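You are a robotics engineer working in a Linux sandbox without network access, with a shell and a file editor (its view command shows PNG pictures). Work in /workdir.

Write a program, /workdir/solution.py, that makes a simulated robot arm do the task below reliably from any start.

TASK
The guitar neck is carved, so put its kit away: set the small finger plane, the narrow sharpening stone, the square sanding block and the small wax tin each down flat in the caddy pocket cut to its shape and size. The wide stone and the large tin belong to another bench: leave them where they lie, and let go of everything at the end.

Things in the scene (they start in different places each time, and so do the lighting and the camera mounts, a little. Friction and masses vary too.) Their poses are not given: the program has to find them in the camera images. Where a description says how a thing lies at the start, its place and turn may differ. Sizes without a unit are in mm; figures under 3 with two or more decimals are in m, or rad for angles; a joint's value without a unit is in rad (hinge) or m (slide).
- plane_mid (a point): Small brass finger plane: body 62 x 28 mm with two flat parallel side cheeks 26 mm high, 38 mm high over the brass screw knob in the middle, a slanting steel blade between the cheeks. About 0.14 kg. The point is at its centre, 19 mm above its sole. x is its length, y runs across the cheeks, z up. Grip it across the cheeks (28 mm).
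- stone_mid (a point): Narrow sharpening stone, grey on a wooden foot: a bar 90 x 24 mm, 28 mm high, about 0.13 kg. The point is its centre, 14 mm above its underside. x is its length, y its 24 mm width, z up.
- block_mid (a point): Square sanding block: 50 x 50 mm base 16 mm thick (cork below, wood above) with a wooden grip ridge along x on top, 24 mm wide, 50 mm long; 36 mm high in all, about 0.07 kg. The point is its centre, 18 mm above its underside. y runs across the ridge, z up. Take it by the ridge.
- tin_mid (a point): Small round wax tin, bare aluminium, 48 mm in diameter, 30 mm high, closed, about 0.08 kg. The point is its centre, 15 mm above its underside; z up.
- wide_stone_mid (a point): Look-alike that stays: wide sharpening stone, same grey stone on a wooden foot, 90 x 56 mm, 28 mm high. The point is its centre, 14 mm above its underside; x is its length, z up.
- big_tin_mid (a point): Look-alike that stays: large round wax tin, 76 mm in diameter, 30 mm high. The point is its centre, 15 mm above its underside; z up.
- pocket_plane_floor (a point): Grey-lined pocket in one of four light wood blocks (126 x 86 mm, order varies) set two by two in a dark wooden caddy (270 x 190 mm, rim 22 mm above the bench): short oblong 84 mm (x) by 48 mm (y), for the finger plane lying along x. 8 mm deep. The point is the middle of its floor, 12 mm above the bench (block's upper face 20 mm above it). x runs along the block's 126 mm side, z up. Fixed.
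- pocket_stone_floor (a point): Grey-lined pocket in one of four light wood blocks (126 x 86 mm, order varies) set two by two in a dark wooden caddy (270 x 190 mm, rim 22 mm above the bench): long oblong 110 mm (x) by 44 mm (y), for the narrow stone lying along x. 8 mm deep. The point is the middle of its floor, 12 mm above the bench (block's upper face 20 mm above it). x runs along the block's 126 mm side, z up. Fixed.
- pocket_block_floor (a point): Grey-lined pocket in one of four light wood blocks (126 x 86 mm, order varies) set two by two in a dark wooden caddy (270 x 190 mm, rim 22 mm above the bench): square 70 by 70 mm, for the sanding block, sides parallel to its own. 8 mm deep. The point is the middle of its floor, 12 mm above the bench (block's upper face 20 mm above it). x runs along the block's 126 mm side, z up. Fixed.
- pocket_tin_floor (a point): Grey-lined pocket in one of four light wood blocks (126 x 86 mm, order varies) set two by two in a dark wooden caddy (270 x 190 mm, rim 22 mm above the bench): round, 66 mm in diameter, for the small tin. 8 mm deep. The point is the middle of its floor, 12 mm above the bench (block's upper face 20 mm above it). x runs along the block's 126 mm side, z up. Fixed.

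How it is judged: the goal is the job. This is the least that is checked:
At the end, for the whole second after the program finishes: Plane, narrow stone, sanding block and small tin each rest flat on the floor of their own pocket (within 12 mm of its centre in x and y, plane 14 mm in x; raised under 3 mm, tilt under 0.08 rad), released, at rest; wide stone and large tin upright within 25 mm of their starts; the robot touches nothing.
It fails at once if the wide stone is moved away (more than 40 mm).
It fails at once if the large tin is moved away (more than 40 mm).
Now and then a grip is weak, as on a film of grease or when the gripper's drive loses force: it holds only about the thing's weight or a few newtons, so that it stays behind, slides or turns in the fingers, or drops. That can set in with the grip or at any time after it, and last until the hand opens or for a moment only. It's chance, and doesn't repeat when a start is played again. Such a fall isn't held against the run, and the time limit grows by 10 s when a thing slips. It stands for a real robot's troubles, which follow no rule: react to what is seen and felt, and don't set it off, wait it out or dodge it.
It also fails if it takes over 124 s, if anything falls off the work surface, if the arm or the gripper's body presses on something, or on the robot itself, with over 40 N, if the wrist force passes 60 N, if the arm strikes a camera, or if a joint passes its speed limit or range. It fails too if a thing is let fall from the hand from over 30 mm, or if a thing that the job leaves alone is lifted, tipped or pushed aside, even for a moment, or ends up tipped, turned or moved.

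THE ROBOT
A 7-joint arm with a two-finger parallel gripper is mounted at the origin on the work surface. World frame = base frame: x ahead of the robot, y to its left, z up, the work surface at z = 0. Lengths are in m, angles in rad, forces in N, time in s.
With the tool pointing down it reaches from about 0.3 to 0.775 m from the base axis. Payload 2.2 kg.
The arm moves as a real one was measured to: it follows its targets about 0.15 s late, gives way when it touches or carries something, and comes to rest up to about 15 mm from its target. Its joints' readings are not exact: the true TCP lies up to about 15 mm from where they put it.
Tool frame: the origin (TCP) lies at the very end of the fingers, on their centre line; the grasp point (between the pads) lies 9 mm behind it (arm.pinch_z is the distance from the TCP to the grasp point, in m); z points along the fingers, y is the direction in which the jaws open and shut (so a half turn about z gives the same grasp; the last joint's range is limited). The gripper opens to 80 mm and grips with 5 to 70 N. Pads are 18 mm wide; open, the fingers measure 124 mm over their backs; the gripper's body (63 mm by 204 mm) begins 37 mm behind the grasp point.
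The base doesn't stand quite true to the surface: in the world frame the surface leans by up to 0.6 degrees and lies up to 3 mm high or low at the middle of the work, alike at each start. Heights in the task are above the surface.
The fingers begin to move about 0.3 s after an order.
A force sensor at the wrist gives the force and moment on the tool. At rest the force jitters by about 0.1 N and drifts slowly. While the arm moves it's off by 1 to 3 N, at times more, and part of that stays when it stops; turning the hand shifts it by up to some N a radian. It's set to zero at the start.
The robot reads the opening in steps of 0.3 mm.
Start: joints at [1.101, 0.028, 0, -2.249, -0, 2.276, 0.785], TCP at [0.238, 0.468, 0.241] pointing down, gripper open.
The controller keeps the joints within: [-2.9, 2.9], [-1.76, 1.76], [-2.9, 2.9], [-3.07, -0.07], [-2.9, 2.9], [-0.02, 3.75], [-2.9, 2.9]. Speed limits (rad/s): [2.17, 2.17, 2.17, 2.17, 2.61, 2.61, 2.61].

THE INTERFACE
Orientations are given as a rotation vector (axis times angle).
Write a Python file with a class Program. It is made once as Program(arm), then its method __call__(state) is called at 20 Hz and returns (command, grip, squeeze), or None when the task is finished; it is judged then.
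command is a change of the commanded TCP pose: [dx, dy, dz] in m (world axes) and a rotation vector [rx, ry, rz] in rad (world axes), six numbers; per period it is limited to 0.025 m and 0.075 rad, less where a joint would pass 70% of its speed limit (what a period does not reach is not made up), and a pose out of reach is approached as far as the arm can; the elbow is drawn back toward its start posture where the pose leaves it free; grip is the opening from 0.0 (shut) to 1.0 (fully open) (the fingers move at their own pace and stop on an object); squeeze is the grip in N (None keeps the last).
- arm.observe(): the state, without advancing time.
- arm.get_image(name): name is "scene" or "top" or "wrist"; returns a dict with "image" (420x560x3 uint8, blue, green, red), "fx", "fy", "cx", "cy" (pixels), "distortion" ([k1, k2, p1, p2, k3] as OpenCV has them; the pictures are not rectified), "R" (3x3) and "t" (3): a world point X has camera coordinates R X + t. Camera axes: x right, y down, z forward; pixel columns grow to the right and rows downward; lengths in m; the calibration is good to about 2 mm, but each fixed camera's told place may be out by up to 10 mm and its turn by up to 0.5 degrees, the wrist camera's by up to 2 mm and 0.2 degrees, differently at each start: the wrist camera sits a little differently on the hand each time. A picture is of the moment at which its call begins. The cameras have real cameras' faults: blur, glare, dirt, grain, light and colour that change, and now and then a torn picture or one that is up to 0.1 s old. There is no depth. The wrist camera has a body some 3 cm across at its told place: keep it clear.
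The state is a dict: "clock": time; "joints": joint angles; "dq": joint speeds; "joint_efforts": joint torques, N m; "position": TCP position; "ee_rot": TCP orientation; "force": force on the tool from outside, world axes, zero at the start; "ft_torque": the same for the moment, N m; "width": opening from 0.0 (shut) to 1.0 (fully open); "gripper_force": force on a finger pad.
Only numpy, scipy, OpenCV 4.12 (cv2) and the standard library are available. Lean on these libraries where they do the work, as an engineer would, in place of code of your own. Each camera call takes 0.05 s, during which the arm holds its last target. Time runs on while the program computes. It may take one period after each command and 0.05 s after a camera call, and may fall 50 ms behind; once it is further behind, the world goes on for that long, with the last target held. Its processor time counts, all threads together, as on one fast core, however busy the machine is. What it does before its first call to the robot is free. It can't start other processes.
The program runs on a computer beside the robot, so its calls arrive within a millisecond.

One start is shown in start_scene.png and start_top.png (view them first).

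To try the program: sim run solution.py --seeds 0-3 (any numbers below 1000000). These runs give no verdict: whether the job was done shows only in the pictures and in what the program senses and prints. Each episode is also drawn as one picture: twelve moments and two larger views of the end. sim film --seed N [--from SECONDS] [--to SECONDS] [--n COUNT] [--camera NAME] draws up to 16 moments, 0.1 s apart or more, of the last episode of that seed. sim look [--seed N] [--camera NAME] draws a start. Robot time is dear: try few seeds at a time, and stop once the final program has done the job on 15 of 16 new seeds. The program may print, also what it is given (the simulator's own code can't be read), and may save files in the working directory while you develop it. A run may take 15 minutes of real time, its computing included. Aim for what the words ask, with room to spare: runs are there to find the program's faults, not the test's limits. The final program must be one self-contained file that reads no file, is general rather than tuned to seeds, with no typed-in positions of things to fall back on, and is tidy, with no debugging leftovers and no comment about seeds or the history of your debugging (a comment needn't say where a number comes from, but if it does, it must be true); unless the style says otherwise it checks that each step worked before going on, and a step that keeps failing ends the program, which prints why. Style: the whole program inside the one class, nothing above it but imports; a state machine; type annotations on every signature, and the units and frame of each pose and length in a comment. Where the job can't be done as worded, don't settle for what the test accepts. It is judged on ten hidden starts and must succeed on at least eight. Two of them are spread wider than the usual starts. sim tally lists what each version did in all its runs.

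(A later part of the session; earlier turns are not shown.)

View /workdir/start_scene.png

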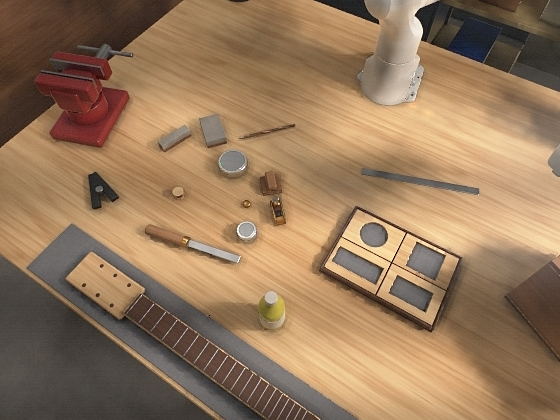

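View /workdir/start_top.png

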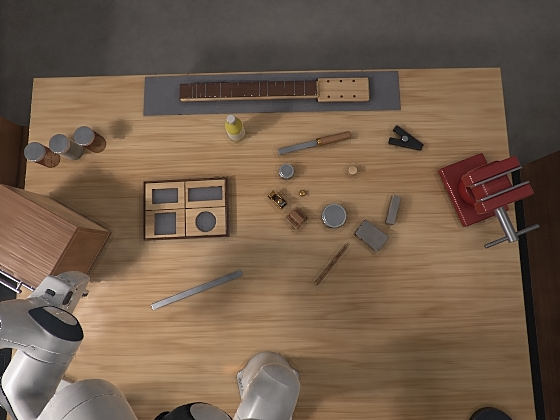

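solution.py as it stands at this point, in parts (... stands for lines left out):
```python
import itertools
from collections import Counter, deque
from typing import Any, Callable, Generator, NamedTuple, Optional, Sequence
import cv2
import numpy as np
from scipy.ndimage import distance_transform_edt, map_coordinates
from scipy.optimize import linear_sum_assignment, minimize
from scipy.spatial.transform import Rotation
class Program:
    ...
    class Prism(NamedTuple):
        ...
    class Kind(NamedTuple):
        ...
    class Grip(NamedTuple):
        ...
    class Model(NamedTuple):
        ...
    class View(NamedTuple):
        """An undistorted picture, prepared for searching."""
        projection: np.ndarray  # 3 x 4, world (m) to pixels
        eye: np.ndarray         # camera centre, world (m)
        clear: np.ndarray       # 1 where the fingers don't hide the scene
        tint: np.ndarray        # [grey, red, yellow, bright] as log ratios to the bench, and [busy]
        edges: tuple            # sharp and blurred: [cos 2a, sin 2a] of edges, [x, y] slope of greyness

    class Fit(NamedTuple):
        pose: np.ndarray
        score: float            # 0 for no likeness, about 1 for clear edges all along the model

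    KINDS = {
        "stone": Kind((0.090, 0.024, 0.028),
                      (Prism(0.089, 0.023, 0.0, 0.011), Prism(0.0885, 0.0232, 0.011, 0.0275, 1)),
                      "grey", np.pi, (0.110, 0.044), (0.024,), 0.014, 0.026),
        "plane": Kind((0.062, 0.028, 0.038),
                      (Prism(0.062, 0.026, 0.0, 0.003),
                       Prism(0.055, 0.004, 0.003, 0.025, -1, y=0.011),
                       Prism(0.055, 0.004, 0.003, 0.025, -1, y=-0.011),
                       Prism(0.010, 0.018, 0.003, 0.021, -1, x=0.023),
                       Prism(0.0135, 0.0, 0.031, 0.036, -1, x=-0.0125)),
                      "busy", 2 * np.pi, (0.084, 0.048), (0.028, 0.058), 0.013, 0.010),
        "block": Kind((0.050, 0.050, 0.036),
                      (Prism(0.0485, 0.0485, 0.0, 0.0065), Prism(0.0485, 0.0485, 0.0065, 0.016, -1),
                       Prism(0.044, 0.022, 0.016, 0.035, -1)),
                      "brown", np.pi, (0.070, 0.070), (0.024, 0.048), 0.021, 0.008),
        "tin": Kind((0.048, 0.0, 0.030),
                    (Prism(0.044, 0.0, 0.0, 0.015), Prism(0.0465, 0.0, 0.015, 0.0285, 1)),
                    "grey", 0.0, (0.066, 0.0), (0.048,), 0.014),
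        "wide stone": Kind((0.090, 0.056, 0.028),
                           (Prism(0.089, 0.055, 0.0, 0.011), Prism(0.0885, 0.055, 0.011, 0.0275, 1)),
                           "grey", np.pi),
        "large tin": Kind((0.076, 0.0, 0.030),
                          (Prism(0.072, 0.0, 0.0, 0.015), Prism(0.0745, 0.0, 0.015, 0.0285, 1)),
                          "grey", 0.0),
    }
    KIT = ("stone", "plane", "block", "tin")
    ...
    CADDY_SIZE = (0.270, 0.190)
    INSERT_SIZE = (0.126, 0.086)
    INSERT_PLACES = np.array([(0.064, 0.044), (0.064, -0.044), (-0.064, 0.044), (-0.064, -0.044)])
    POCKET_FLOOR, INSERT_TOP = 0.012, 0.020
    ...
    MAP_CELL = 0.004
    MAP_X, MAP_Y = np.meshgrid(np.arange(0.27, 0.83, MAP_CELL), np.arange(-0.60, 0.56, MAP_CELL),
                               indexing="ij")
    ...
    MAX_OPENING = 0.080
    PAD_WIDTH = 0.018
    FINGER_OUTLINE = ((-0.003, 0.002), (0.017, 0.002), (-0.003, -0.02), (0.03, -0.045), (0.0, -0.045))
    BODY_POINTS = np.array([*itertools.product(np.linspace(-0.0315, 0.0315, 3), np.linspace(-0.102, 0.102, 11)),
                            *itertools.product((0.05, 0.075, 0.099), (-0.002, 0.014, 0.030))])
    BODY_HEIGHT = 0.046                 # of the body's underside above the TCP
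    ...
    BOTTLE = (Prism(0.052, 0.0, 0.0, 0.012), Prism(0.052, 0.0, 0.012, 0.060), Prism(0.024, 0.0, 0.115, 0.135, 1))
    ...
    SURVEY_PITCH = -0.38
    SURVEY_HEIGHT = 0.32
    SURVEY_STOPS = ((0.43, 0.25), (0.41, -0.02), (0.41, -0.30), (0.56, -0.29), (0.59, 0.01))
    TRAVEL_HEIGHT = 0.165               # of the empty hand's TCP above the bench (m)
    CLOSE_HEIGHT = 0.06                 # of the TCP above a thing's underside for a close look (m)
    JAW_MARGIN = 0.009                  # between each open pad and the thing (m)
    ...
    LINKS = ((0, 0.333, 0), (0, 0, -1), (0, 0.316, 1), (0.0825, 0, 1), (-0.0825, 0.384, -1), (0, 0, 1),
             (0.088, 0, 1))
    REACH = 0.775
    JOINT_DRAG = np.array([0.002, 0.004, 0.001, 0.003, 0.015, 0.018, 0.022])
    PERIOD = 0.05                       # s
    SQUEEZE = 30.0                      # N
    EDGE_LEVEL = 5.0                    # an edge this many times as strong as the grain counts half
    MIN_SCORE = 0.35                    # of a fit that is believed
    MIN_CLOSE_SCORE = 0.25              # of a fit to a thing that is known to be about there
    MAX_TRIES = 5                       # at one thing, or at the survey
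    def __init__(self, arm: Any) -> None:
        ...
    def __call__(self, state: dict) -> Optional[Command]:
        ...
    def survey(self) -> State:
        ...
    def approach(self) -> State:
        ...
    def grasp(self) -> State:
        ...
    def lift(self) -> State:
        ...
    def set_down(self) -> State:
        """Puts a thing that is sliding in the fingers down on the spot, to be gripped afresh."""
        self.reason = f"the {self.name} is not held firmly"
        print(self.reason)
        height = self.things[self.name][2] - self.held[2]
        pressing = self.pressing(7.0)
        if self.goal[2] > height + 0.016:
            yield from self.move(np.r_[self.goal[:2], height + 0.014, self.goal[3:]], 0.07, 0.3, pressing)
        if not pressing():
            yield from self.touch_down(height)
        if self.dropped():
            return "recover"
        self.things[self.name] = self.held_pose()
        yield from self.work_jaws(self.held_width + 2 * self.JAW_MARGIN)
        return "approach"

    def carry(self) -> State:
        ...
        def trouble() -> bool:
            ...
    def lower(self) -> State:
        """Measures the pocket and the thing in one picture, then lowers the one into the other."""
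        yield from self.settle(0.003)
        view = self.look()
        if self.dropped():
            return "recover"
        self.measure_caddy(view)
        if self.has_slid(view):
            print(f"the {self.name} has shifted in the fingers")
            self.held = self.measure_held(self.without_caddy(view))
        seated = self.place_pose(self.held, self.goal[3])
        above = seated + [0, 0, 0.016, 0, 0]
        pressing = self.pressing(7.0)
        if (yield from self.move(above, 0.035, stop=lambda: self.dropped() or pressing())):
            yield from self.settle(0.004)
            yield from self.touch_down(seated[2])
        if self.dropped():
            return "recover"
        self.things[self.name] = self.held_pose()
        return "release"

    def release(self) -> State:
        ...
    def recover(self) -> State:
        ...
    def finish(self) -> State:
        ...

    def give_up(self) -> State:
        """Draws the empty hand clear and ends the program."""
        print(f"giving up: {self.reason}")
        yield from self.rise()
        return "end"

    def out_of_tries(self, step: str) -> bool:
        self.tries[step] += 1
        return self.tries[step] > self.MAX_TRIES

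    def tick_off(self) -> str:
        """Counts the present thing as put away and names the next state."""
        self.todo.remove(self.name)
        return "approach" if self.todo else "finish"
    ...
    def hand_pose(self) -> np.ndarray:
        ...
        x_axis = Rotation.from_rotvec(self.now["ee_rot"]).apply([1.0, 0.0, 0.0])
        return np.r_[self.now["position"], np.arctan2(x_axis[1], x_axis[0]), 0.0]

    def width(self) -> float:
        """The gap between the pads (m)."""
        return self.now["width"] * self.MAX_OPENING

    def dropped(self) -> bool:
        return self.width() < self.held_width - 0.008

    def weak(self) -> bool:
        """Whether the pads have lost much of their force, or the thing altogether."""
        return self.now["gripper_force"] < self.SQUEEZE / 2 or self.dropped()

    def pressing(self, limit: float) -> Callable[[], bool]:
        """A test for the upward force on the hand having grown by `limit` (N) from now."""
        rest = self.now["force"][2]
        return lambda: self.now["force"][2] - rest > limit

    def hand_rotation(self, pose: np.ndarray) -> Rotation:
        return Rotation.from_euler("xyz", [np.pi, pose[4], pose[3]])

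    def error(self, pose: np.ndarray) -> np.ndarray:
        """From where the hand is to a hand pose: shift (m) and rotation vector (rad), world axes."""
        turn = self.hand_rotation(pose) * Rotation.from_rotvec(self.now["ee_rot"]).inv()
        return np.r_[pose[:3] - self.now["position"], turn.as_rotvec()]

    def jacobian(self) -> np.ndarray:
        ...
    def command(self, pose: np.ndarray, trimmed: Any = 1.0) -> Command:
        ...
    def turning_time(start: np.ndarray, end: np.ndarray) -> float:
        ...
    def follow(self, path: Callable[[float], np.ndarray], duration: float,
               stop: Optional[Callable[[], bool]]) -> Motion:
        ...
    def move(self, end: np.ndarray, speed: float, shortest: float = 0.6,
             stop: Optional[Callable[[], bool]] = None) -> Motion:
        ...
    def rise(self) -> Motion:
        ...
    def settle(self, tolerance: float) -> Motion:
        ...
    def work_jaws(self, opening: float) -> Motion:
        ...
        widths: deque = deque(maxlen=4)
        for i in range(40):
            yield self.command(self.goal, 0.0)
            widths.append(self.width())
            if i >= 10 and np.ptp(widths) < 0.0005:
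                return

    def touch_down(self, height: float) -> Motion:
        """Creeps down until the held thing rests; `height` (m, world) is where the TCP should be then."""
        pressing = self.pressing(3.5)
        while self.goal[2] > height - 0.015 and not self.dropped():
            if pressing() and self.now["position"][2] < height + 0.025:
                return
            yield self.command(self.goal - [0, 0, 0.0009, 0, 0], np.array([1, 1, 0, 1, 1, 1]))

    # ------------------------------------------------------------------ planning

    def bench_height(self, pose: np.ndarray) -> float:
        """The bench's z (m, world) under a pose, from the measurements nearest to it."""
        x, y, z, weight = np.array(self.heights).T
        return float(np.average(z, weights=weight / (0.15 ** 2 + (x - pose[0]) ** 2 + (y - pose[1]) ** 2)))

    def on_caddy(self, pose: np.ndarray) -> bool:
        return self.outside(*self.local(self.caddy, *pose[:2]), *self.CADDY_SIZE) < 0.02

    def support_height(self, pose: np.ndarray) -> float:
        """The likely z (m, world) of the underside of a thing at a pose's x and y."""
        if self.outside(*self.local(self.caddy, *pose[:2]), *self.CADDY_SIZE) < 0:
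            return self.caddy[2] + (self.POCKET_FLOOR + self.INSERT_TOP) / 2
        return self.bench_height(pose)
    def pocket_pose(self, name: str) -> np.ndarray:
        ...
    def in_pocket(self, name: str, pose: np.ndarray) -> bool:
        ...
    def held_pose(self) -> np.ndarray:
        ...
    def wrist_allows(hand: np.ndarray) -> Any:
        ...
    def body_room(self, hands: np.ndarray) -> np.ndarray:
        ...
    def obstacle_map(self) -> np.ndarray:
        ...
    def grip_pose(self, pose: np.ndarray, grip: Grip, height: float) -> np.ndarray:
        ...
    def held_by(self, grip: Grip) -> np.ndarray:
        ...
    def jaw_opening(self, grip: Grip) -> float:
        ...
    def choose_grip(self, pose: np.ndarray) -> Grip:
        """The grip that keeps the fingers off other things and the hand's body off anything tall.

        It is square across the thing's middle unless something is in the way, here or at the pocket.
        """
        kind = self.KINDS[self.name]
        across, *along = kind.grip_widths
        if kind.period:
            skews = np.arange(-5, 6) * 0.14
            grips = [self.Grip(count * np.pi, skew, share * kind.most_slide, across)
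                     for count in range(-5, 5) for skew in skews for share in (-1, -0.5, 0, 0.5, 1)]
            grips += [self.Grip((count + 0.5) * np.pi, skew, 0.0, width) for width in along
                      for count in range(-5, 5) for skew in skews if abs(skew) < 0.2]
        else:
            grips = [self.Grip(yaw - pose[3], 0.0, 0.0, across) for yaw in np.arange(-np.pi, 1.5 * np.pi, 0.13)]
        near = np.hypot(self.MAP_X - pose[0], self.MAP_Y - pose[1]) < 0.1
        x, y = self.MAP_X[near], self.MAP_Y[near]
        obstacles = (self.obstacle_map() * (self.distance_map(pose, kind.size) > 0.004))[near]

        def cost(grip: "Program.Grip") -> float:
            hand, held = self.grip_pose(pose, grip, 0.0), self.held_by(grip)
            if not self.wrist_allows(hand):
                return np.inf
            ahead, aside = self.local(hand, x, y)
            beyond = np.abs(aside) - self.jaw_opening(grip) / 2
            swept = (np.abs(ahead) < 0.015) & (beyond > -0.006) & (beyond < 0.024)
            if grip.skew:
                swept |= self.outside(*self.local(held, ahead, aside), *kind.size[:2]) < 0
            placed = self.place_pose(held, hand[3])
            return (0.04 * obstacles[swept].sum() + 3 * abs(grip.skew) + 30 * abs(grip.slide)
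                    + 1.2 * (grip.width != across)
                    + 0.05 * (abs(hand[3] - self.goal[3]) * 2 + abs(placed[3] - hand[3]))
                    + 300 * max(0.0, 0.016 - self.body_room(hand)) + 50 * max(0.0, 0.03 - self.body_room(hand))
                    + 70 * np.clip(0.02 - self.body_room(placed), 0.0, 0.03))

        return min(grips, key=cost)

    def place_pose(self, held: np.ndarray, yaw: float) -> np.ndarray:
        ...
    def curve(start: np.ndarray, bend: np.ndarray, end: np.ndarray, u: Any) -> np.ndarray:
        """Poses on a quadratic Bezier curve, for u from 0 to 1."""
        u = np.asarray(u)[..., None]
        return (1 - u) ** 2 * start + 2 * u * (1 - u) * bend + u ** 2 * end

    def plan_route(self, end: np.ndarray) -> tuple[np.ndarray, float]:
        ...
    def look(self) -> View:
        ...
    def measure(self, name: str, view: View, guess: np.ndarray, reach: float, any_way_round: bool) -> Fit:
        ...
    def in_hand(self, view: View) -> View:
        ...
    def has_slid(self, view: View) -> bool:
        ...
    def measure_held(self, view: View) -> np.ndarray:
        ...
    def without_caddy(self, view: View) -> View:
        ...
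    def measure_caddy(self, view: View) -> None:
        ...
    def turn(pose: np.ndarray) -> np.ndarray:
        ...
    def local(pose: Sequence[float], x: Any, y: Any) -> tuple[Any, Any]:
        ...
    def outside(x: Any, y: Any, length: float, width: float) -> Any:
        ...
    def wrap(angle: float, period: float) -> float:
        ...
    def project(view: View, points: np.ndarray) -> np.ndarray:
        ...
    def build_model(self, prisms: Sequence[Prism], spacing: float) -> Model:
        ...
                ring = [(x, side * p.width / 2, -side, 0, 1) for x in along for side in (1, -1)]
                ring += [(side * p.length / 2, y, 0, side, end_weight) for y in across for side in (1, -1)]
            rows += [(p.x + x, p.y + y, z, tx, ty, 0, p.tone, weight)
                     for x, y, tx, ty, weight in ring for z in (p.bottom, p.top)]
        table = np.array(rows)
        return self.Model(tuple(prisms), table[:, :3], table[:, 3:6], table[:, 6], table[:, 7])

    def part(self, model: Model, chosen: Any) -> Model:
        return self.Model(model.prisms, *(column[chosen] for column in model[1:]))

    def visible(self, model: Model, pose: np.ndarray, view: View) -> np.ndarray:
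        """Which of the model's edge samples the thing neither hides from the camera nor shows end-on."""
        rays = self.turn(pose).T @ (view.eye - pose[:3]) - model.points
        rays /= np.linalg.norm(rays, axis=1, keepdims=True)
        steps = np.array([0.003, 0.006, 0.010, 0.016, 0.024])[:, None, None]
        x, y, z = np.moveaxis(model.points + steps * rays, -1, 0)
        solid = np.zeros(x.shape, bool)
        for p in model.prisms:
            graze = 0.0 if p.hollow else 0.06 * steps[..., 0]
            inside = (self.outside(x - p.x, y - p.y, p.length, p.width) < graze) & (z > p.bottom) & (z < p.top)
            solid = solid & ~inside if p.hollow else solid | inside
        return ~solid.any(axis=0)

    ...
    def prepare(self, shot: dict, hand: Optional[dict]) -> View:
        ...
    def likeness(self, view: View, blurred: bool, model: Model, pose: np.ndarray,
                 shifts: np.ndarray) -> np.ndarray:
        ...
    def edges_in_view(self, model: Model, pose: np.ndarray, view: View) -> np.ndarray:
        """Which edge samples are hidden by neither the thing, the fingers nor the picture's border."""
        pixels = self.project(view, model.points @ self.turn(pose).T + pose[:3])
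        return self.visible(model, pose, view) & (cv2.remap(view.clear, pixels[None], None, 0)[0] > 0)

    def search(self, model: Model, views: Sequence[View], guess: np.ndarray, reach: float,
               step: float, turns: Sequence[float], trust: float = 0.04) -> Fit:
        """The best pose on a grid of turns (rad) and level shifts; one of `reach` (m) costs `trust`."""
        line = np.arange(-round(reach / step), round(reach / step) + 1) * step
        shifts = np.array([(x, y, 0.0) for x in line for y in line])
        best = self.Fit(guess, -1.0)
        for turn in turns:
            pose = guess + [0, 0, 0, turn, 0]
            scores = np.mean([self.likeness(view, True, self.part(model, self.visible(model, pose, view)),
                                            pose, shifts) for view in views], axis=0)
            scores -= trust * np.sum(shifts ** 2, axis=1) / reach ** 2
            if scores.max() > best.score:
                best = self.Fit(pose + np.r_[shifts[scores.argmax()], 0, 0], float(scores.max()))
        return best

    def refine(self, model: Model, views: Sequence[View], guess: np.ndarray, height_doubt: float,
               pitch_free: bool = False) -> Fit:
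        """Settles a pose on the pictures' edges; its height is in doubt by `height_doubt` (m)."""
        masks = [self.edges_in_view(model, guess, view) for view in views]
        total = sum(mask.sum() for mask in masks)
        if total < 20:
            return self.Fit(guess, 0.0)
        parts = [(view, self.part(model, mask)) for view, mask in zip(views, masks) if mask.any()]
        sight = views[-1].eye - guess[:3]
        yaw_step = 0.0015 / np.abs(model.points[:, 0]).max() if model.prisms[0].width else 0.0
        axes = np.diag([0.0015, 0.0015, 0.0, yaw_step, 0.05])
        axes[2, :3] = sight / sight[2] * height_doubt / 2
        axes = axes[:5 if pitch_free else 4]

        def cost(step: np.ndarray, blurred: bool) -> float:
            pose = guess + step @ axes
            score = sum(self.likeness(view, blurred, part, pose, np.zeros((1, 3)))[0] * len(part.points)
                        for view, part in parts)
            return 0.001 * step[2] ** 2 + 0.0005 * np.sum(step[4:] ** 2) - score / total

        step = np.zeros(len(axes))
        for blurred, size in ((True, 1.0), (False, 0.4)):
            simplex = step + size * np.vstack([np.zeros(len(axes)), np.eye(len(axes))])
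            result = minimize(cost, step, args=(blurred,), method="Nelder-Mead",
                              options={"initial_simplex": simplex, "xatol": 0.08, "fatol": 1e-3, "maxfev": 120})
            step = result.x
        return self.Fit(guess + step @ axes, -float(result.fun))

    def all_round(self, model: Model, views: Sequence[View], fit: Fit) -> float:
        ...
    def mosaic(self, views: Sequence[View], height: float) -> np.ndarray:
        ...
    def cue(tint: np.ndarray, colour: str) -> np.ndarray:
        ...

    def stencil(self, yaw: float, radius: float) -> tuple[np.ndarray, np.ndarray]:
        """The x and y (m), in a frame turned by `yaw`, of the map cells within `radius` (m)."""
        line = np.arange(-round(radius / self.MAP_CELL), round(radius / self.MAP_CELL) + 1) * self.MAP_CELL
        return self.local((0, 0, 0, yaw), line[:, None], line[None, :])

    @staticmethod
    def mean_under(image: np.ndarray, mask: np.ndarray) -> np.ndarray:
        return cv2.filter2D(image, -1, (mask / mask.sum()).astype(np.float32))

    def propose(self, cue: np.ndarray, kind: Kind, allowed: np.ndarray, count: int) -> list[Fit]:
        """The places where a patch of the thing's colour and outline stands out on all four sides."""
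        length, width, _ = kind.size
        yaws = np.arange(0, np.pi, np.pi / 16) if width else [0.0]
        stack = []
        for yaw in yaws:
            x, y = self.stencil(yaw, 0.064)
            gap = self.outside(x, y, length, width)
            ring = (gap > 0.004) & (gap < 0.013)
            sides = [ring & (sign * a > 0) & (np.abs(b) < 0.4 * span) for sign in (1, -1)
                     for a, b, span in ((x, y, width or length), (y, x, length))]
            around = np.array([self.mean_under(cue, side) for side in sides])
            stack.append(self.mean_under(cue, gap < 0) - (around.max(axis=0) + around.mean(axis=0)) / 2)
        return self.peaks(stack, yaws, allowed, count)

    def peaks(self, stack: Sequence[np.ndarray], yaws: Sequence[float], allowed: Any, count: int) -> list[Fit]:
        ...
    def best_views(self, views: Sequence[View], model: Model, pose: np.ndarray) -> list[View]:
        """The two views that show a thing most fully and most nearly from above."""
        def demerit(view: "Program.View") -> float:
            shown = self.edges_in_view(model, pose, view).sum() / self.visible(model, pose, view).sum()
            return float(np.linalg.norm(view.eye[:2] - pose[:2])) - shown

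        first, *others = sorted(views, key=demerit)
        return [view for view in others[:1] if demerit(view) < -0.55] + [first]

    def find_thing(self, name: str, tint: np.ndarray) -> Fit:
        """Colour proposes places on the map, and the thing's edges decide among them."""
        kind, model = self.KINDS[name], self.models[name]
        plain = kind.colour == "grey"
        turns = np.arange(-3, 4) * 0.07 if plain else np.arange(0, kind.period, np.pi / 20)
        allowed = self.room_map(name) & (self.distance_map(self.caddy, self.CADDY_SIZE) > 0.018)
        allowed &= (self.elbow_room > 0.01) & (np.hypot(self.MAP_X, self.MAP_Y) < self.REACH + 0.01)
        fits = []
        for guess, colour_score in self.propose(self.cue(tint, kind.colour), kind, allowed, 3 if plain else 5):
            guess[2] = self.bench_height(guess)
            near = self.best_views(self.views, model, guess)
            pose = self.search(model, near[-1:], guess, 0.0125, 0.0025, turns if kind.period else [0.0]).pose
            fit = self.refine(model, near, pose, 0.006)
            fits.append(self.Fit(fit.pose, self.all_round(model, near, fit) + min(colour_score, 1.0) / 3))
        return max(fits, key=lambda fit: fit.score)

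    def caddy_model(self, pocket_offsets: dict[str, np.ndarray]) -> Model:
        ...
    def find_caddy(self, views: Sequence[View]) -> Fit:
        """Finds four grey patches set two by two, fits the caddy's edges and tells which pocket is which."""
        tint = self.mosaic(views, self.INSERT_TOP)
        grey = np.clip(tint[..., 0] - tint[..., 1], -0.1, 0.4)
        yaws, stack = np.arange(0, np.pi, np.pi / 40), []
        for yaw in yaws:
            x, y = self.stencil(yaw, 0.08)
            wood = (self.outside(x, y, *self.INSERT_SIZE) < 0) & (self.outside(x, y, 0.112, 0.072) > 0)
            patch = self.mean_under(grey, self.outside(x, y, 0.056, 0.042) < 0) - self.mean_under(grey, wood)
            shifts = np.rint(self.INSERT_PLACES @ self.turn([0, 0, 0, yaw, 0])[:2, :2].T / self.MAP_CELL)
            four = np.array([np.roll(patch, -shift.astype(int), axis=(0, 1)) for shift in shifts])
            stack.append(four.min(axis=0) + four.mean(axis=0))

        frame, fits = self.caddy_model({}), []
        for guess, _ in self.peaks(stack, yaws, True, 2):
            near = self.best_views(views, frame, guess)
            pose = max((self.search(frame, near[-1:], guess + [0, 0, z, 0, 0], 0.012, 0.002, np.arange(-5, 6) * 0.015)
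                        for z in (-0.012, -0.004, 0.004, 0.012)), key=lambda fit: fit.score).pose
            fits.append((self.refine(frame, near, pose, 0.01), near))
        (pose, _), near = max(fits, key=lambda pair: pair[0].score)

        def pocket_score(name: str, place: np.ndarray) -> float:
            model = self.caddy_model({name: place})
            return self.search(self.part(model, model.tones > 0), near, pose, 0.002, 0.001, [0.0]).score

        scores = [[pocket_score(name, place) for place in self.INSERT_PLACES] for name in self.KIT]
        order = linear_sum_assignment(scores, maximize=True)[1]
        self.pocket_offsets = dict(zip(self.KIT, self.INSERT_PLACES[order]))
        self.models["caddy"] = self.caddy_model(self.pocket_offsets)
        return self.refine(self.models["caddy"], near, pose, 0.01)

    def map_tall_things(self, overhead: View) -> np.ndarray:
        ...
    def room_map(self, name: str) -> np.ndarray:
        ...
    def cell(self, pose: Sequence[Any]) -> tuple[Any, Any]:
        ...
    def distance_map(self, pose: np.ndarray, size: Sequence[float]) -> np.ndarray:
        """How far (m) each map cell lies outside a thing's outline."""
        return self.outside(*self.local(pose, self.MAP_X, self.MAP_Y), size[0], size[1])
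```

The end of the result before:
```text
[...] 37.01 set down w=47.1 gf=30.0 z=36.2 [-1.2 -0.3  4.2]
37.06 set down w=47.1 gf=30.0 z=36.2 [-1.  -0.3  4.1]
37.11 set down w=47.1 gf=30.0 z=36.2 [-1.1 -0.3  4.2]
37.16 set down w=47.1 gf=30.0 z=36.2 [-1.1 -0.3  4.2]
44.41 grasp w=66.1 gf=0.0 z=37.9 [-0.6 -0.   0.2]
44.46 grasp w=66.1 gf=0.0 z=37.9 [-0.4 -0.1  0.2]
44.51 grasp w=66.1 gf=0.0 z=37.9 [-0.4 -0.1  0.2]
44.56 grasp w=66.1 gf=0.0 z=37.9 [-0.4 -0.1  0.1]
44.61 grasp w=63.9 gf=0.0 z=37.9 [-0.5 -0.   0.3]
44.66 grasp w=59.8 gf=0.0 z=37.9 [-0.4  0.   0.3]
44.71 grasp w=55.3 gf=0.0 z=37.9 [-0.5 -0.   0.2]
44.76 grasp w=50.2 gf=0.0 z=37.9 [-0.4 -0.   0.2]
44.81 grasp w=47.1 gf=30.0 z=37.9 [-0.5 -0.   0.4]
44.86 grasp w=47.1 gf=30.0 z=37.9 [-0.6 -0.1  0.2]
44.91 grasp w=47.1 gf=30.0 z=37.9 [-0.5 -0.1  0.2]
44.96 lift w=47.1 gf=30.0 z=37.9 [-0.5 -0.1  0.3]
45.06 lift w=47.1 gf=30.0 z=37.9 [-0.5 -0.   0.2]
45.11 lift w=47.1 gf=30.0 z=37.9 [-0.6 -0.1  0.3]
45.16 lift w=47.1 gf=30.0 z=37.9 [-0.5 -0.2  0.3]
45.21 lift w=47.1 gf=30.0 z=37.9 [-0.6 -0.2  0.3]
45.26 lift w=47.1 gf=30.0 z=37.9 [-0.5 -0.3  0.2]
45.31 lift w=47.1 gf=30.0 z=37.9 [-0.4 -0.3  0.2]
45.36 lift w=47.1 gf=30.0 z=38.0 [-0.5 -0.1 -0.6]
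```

```bash
cd /workdir && python3 - <<'E'
exec(open('dev/ed.py').read())
rep('''    def touch_down(self, height: float) -> Motion:
        """Creeps down until the held thing rests; `height` (m, world) is where the TCP should be then."""''',
'''    def touch_down(self, height: float, doubt: float) -> Motion:
        """Creeps down until the held thing rests, at most `doubt` (m) past the TCP's due z (m, world)."""''')
rep("while self.goal[2] > height - 0.015 and","while self.goal[2] > height - doubt and")
rep("self.touch_down(seated[2])","self.touch_down(seated[2], 0.015)")
rep("self.touch_down(height)","self.touch_down(height, 0.003)")
rep("(0.024, 0.048), 0.021","(0.024, 0.049), 0.021")
rep('''"""Which of the model's edge samples the thing neither hides from the camera nor shows end-on."""''','''"""Which edge samples of a thing at a pose (world) are not hidden by the thing itself."""''')
rep('''"""Which edge samples are hidden by neither the thing, the fingers nor the picture's border."""''','''"""Which edge samples, at a pose (world), neither thing, fingers nor picture's border hide."""''')
rep('''    def on_caddy(self, pose: np.ndarray) -> bool:
''','''    def on_caddy(self, pose: np.ndarray) -> bool:
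        """Whether a thing at a pose (world) lies on the caddy or against it."""
''')
rep('''    def dropped(self) -> bool:
''','''    def dropped(self) -> bool:
        """Whether the jaws have closed on past the thing that they held."""
''')
rep('''    def hand_rotation(self, pose: np.ndarray) -> Rotation:
''','''    def hand_rotation(self, pose: np.ndarray) -> Rotation:
        """The tool frame's orientation (world) at a hand pose."""
''')
rep('''    def out_of_tries(self, step: str) -> bool:
''','''    def out_of_tries(self, step: str) -> bool:
        """Counts one more try at a step and tells whether that is too many."""
''')
rep('''    def part(self, model: Model, chosen: Any) -> Model:
''','''    def part(self, model: Model, chosen: Any) -> Model:
        """The model with only the chosen edge samples."""
''')
rep('''    def mean_under(image: np.ndarray, mask: np.ndarray) -> np.ndarray:
''','''    def mean_under(image: np.ndarray, mask: np.ndarray) -> np.ndarray:
        """The image's mean under the mask, centred on each cell in turn."""
''')
rep('''    class Fit(NamedTuple):
        pose: np.ndarray
''','''    class Fit(NamedTuple):
        """Where a model matches the pictures, and how well."""
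        pose: np.ndarray        # m and rad, in the frame of the views
''')
rep('''"""The grip that keeps the fingers off other things and the hand's body off anything tall.
''','''"""The grip, at a pose (world), that keeps the fingers off other things and the body off tall ones.
''')
rep('''"""The two views that show a thing most fully and most nearly from above."""''','''"""The one or two views that show a thing at a pose (world) most fully and from above."""''')
rep('''"""How far (m) each map cell lies outside a thing's outline."""''','''"""How far (m) each map cell lies outside the outline, of a size (m), of a thing at a pose (world)."""''')
rep('''"""Settles a pose on the pictures' edges; its height is in doubt by `height_doubt` (m)."""''','''"""Settles a pose (views' frame) on their edges; its height is in doubt by `height_doubt` (m)."""''')
rep('''"""The best pose on a grid of turns (rad) and level shifts; one of `reach` (m) costs `trust`."""''','''"""The best pose (views' frame) on a grid of turns (rad) and level shifts, `step` to `reach` (m).

        A shift as long as `reach` costs `trust` of the score.
        """''')
rep('''"""Poses on a quadratic Bezier curve, for u from 0 to 1."""''','''"""Hand poses (world) on a quadratic Bezier curve, for u from 0 to 1."""''')
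rep('''"""The places where a patch of the thing's colour and outline stands out on all four sides."""''','''"""The poses (world) where a patch of the thing's colour and outline stands out on all sides."""''')
rep('''"""Colour proposes places on the map, and the thing's edges decide among them."""''','''"""A thing's pose (world): colour proposes places on the map, and edges decide among them."""''')
rep('''"""Finds four grey patches set two by two, fits the caddy's edges and tells which pocket is which."""''','''"""The caddy's pose (world), from four grey patches and its edges; tells which pocket is which."""''')
save()
E
python3 - <<'E'
import ast,re
src=open('/workdir/solution.py').read(); t=ast.parse(src)
for n in ast.walk(t):
    if isinstance(n,ast.FunctionDef):
        if n.returns is None or any(a.annotation is None and a.arg!='self' for a in n.args.args): print('unannot',n.name)
        if len(re.findall(r'\b'+n.name+r'\b',src))<2: print('unused',n.name)
for w in set(re.findall(r'\b[A-Z][A-Z_]{3,}\b',src))|set(re.findall(r'self\.(\w+)',src)):
    if len(re.findall(r'\b'+w+r'\b',src))<2: print('once',w)
print([type(n).__name__ for n in t.body]); print([(i+1,len(l)) for i,l in enumerate(src.split('\n')) if len(l)>116])
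E
python3 -m pyflakes solution.py; sim run solution.py --seeds 200-203
```

```text
unused __init__
unused __call__
once INTER_AREA
once MORPH_OPEN
['Import', 'ImportFrom', 'ImportFrom', 'Import', 'Import', 'ImportFrom', 'ImportFrom', 'ImportFrom', 'ClassDef']
[(782, 118), (787, 117), (1123, 118)]
seed 200: ran (80.35 s, 2.0 s of it while the program computed)
  peaks (forces smoothed over 0.04 s; joint_speed as a share of its limit): {'wrist_N': 4.13, 'joint_speed': 0.57}
  printed:
    the kit is put away
seed 201: ran (77.53 s, 2.13 s of it while the program computed)
  peaks (forces smoothed over 0.04 s; joint_speed as a share of its limit): {'wrist_N': 12.75, 'joint_speed': 0.53}
  printed:
    the kit is put away
seed 202: ran (80.59 s, 1.84 s of it while the program computed)
  peaks (forces smoothed over 0.04 s; joint_speed as a share of its limit): {'wrist_N': 7.42, 'joint_speed': 0.57}
  printed:
    the kit is put away
seed 203: ran (90.65 s, 2.0 s of it while the program computed)
  peaks (forces smoothed over 0.04 s; joint_speed as a share of its limit): {'wrist_N': 17.0, 'joint_speed': 0.59}
  printed:
    the kit is put away
seed 200 drawn, picture: /workdir/pics/film_30_200.png
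seed 201 drawn, picture: /workdir/pics/film_30_201.png
seed 202 drawn, picture: /workdir/pics/film_30_202.png
seed 203 drawn, picture: /workdir/pics/film_30_203.png
4 run
```

View /workdir/pics/film_30_200.png

View /workdir/pics/film_30_201.png

View /workdir/pics/film_30_202.png

View /workdir/pics/film_30_203.png

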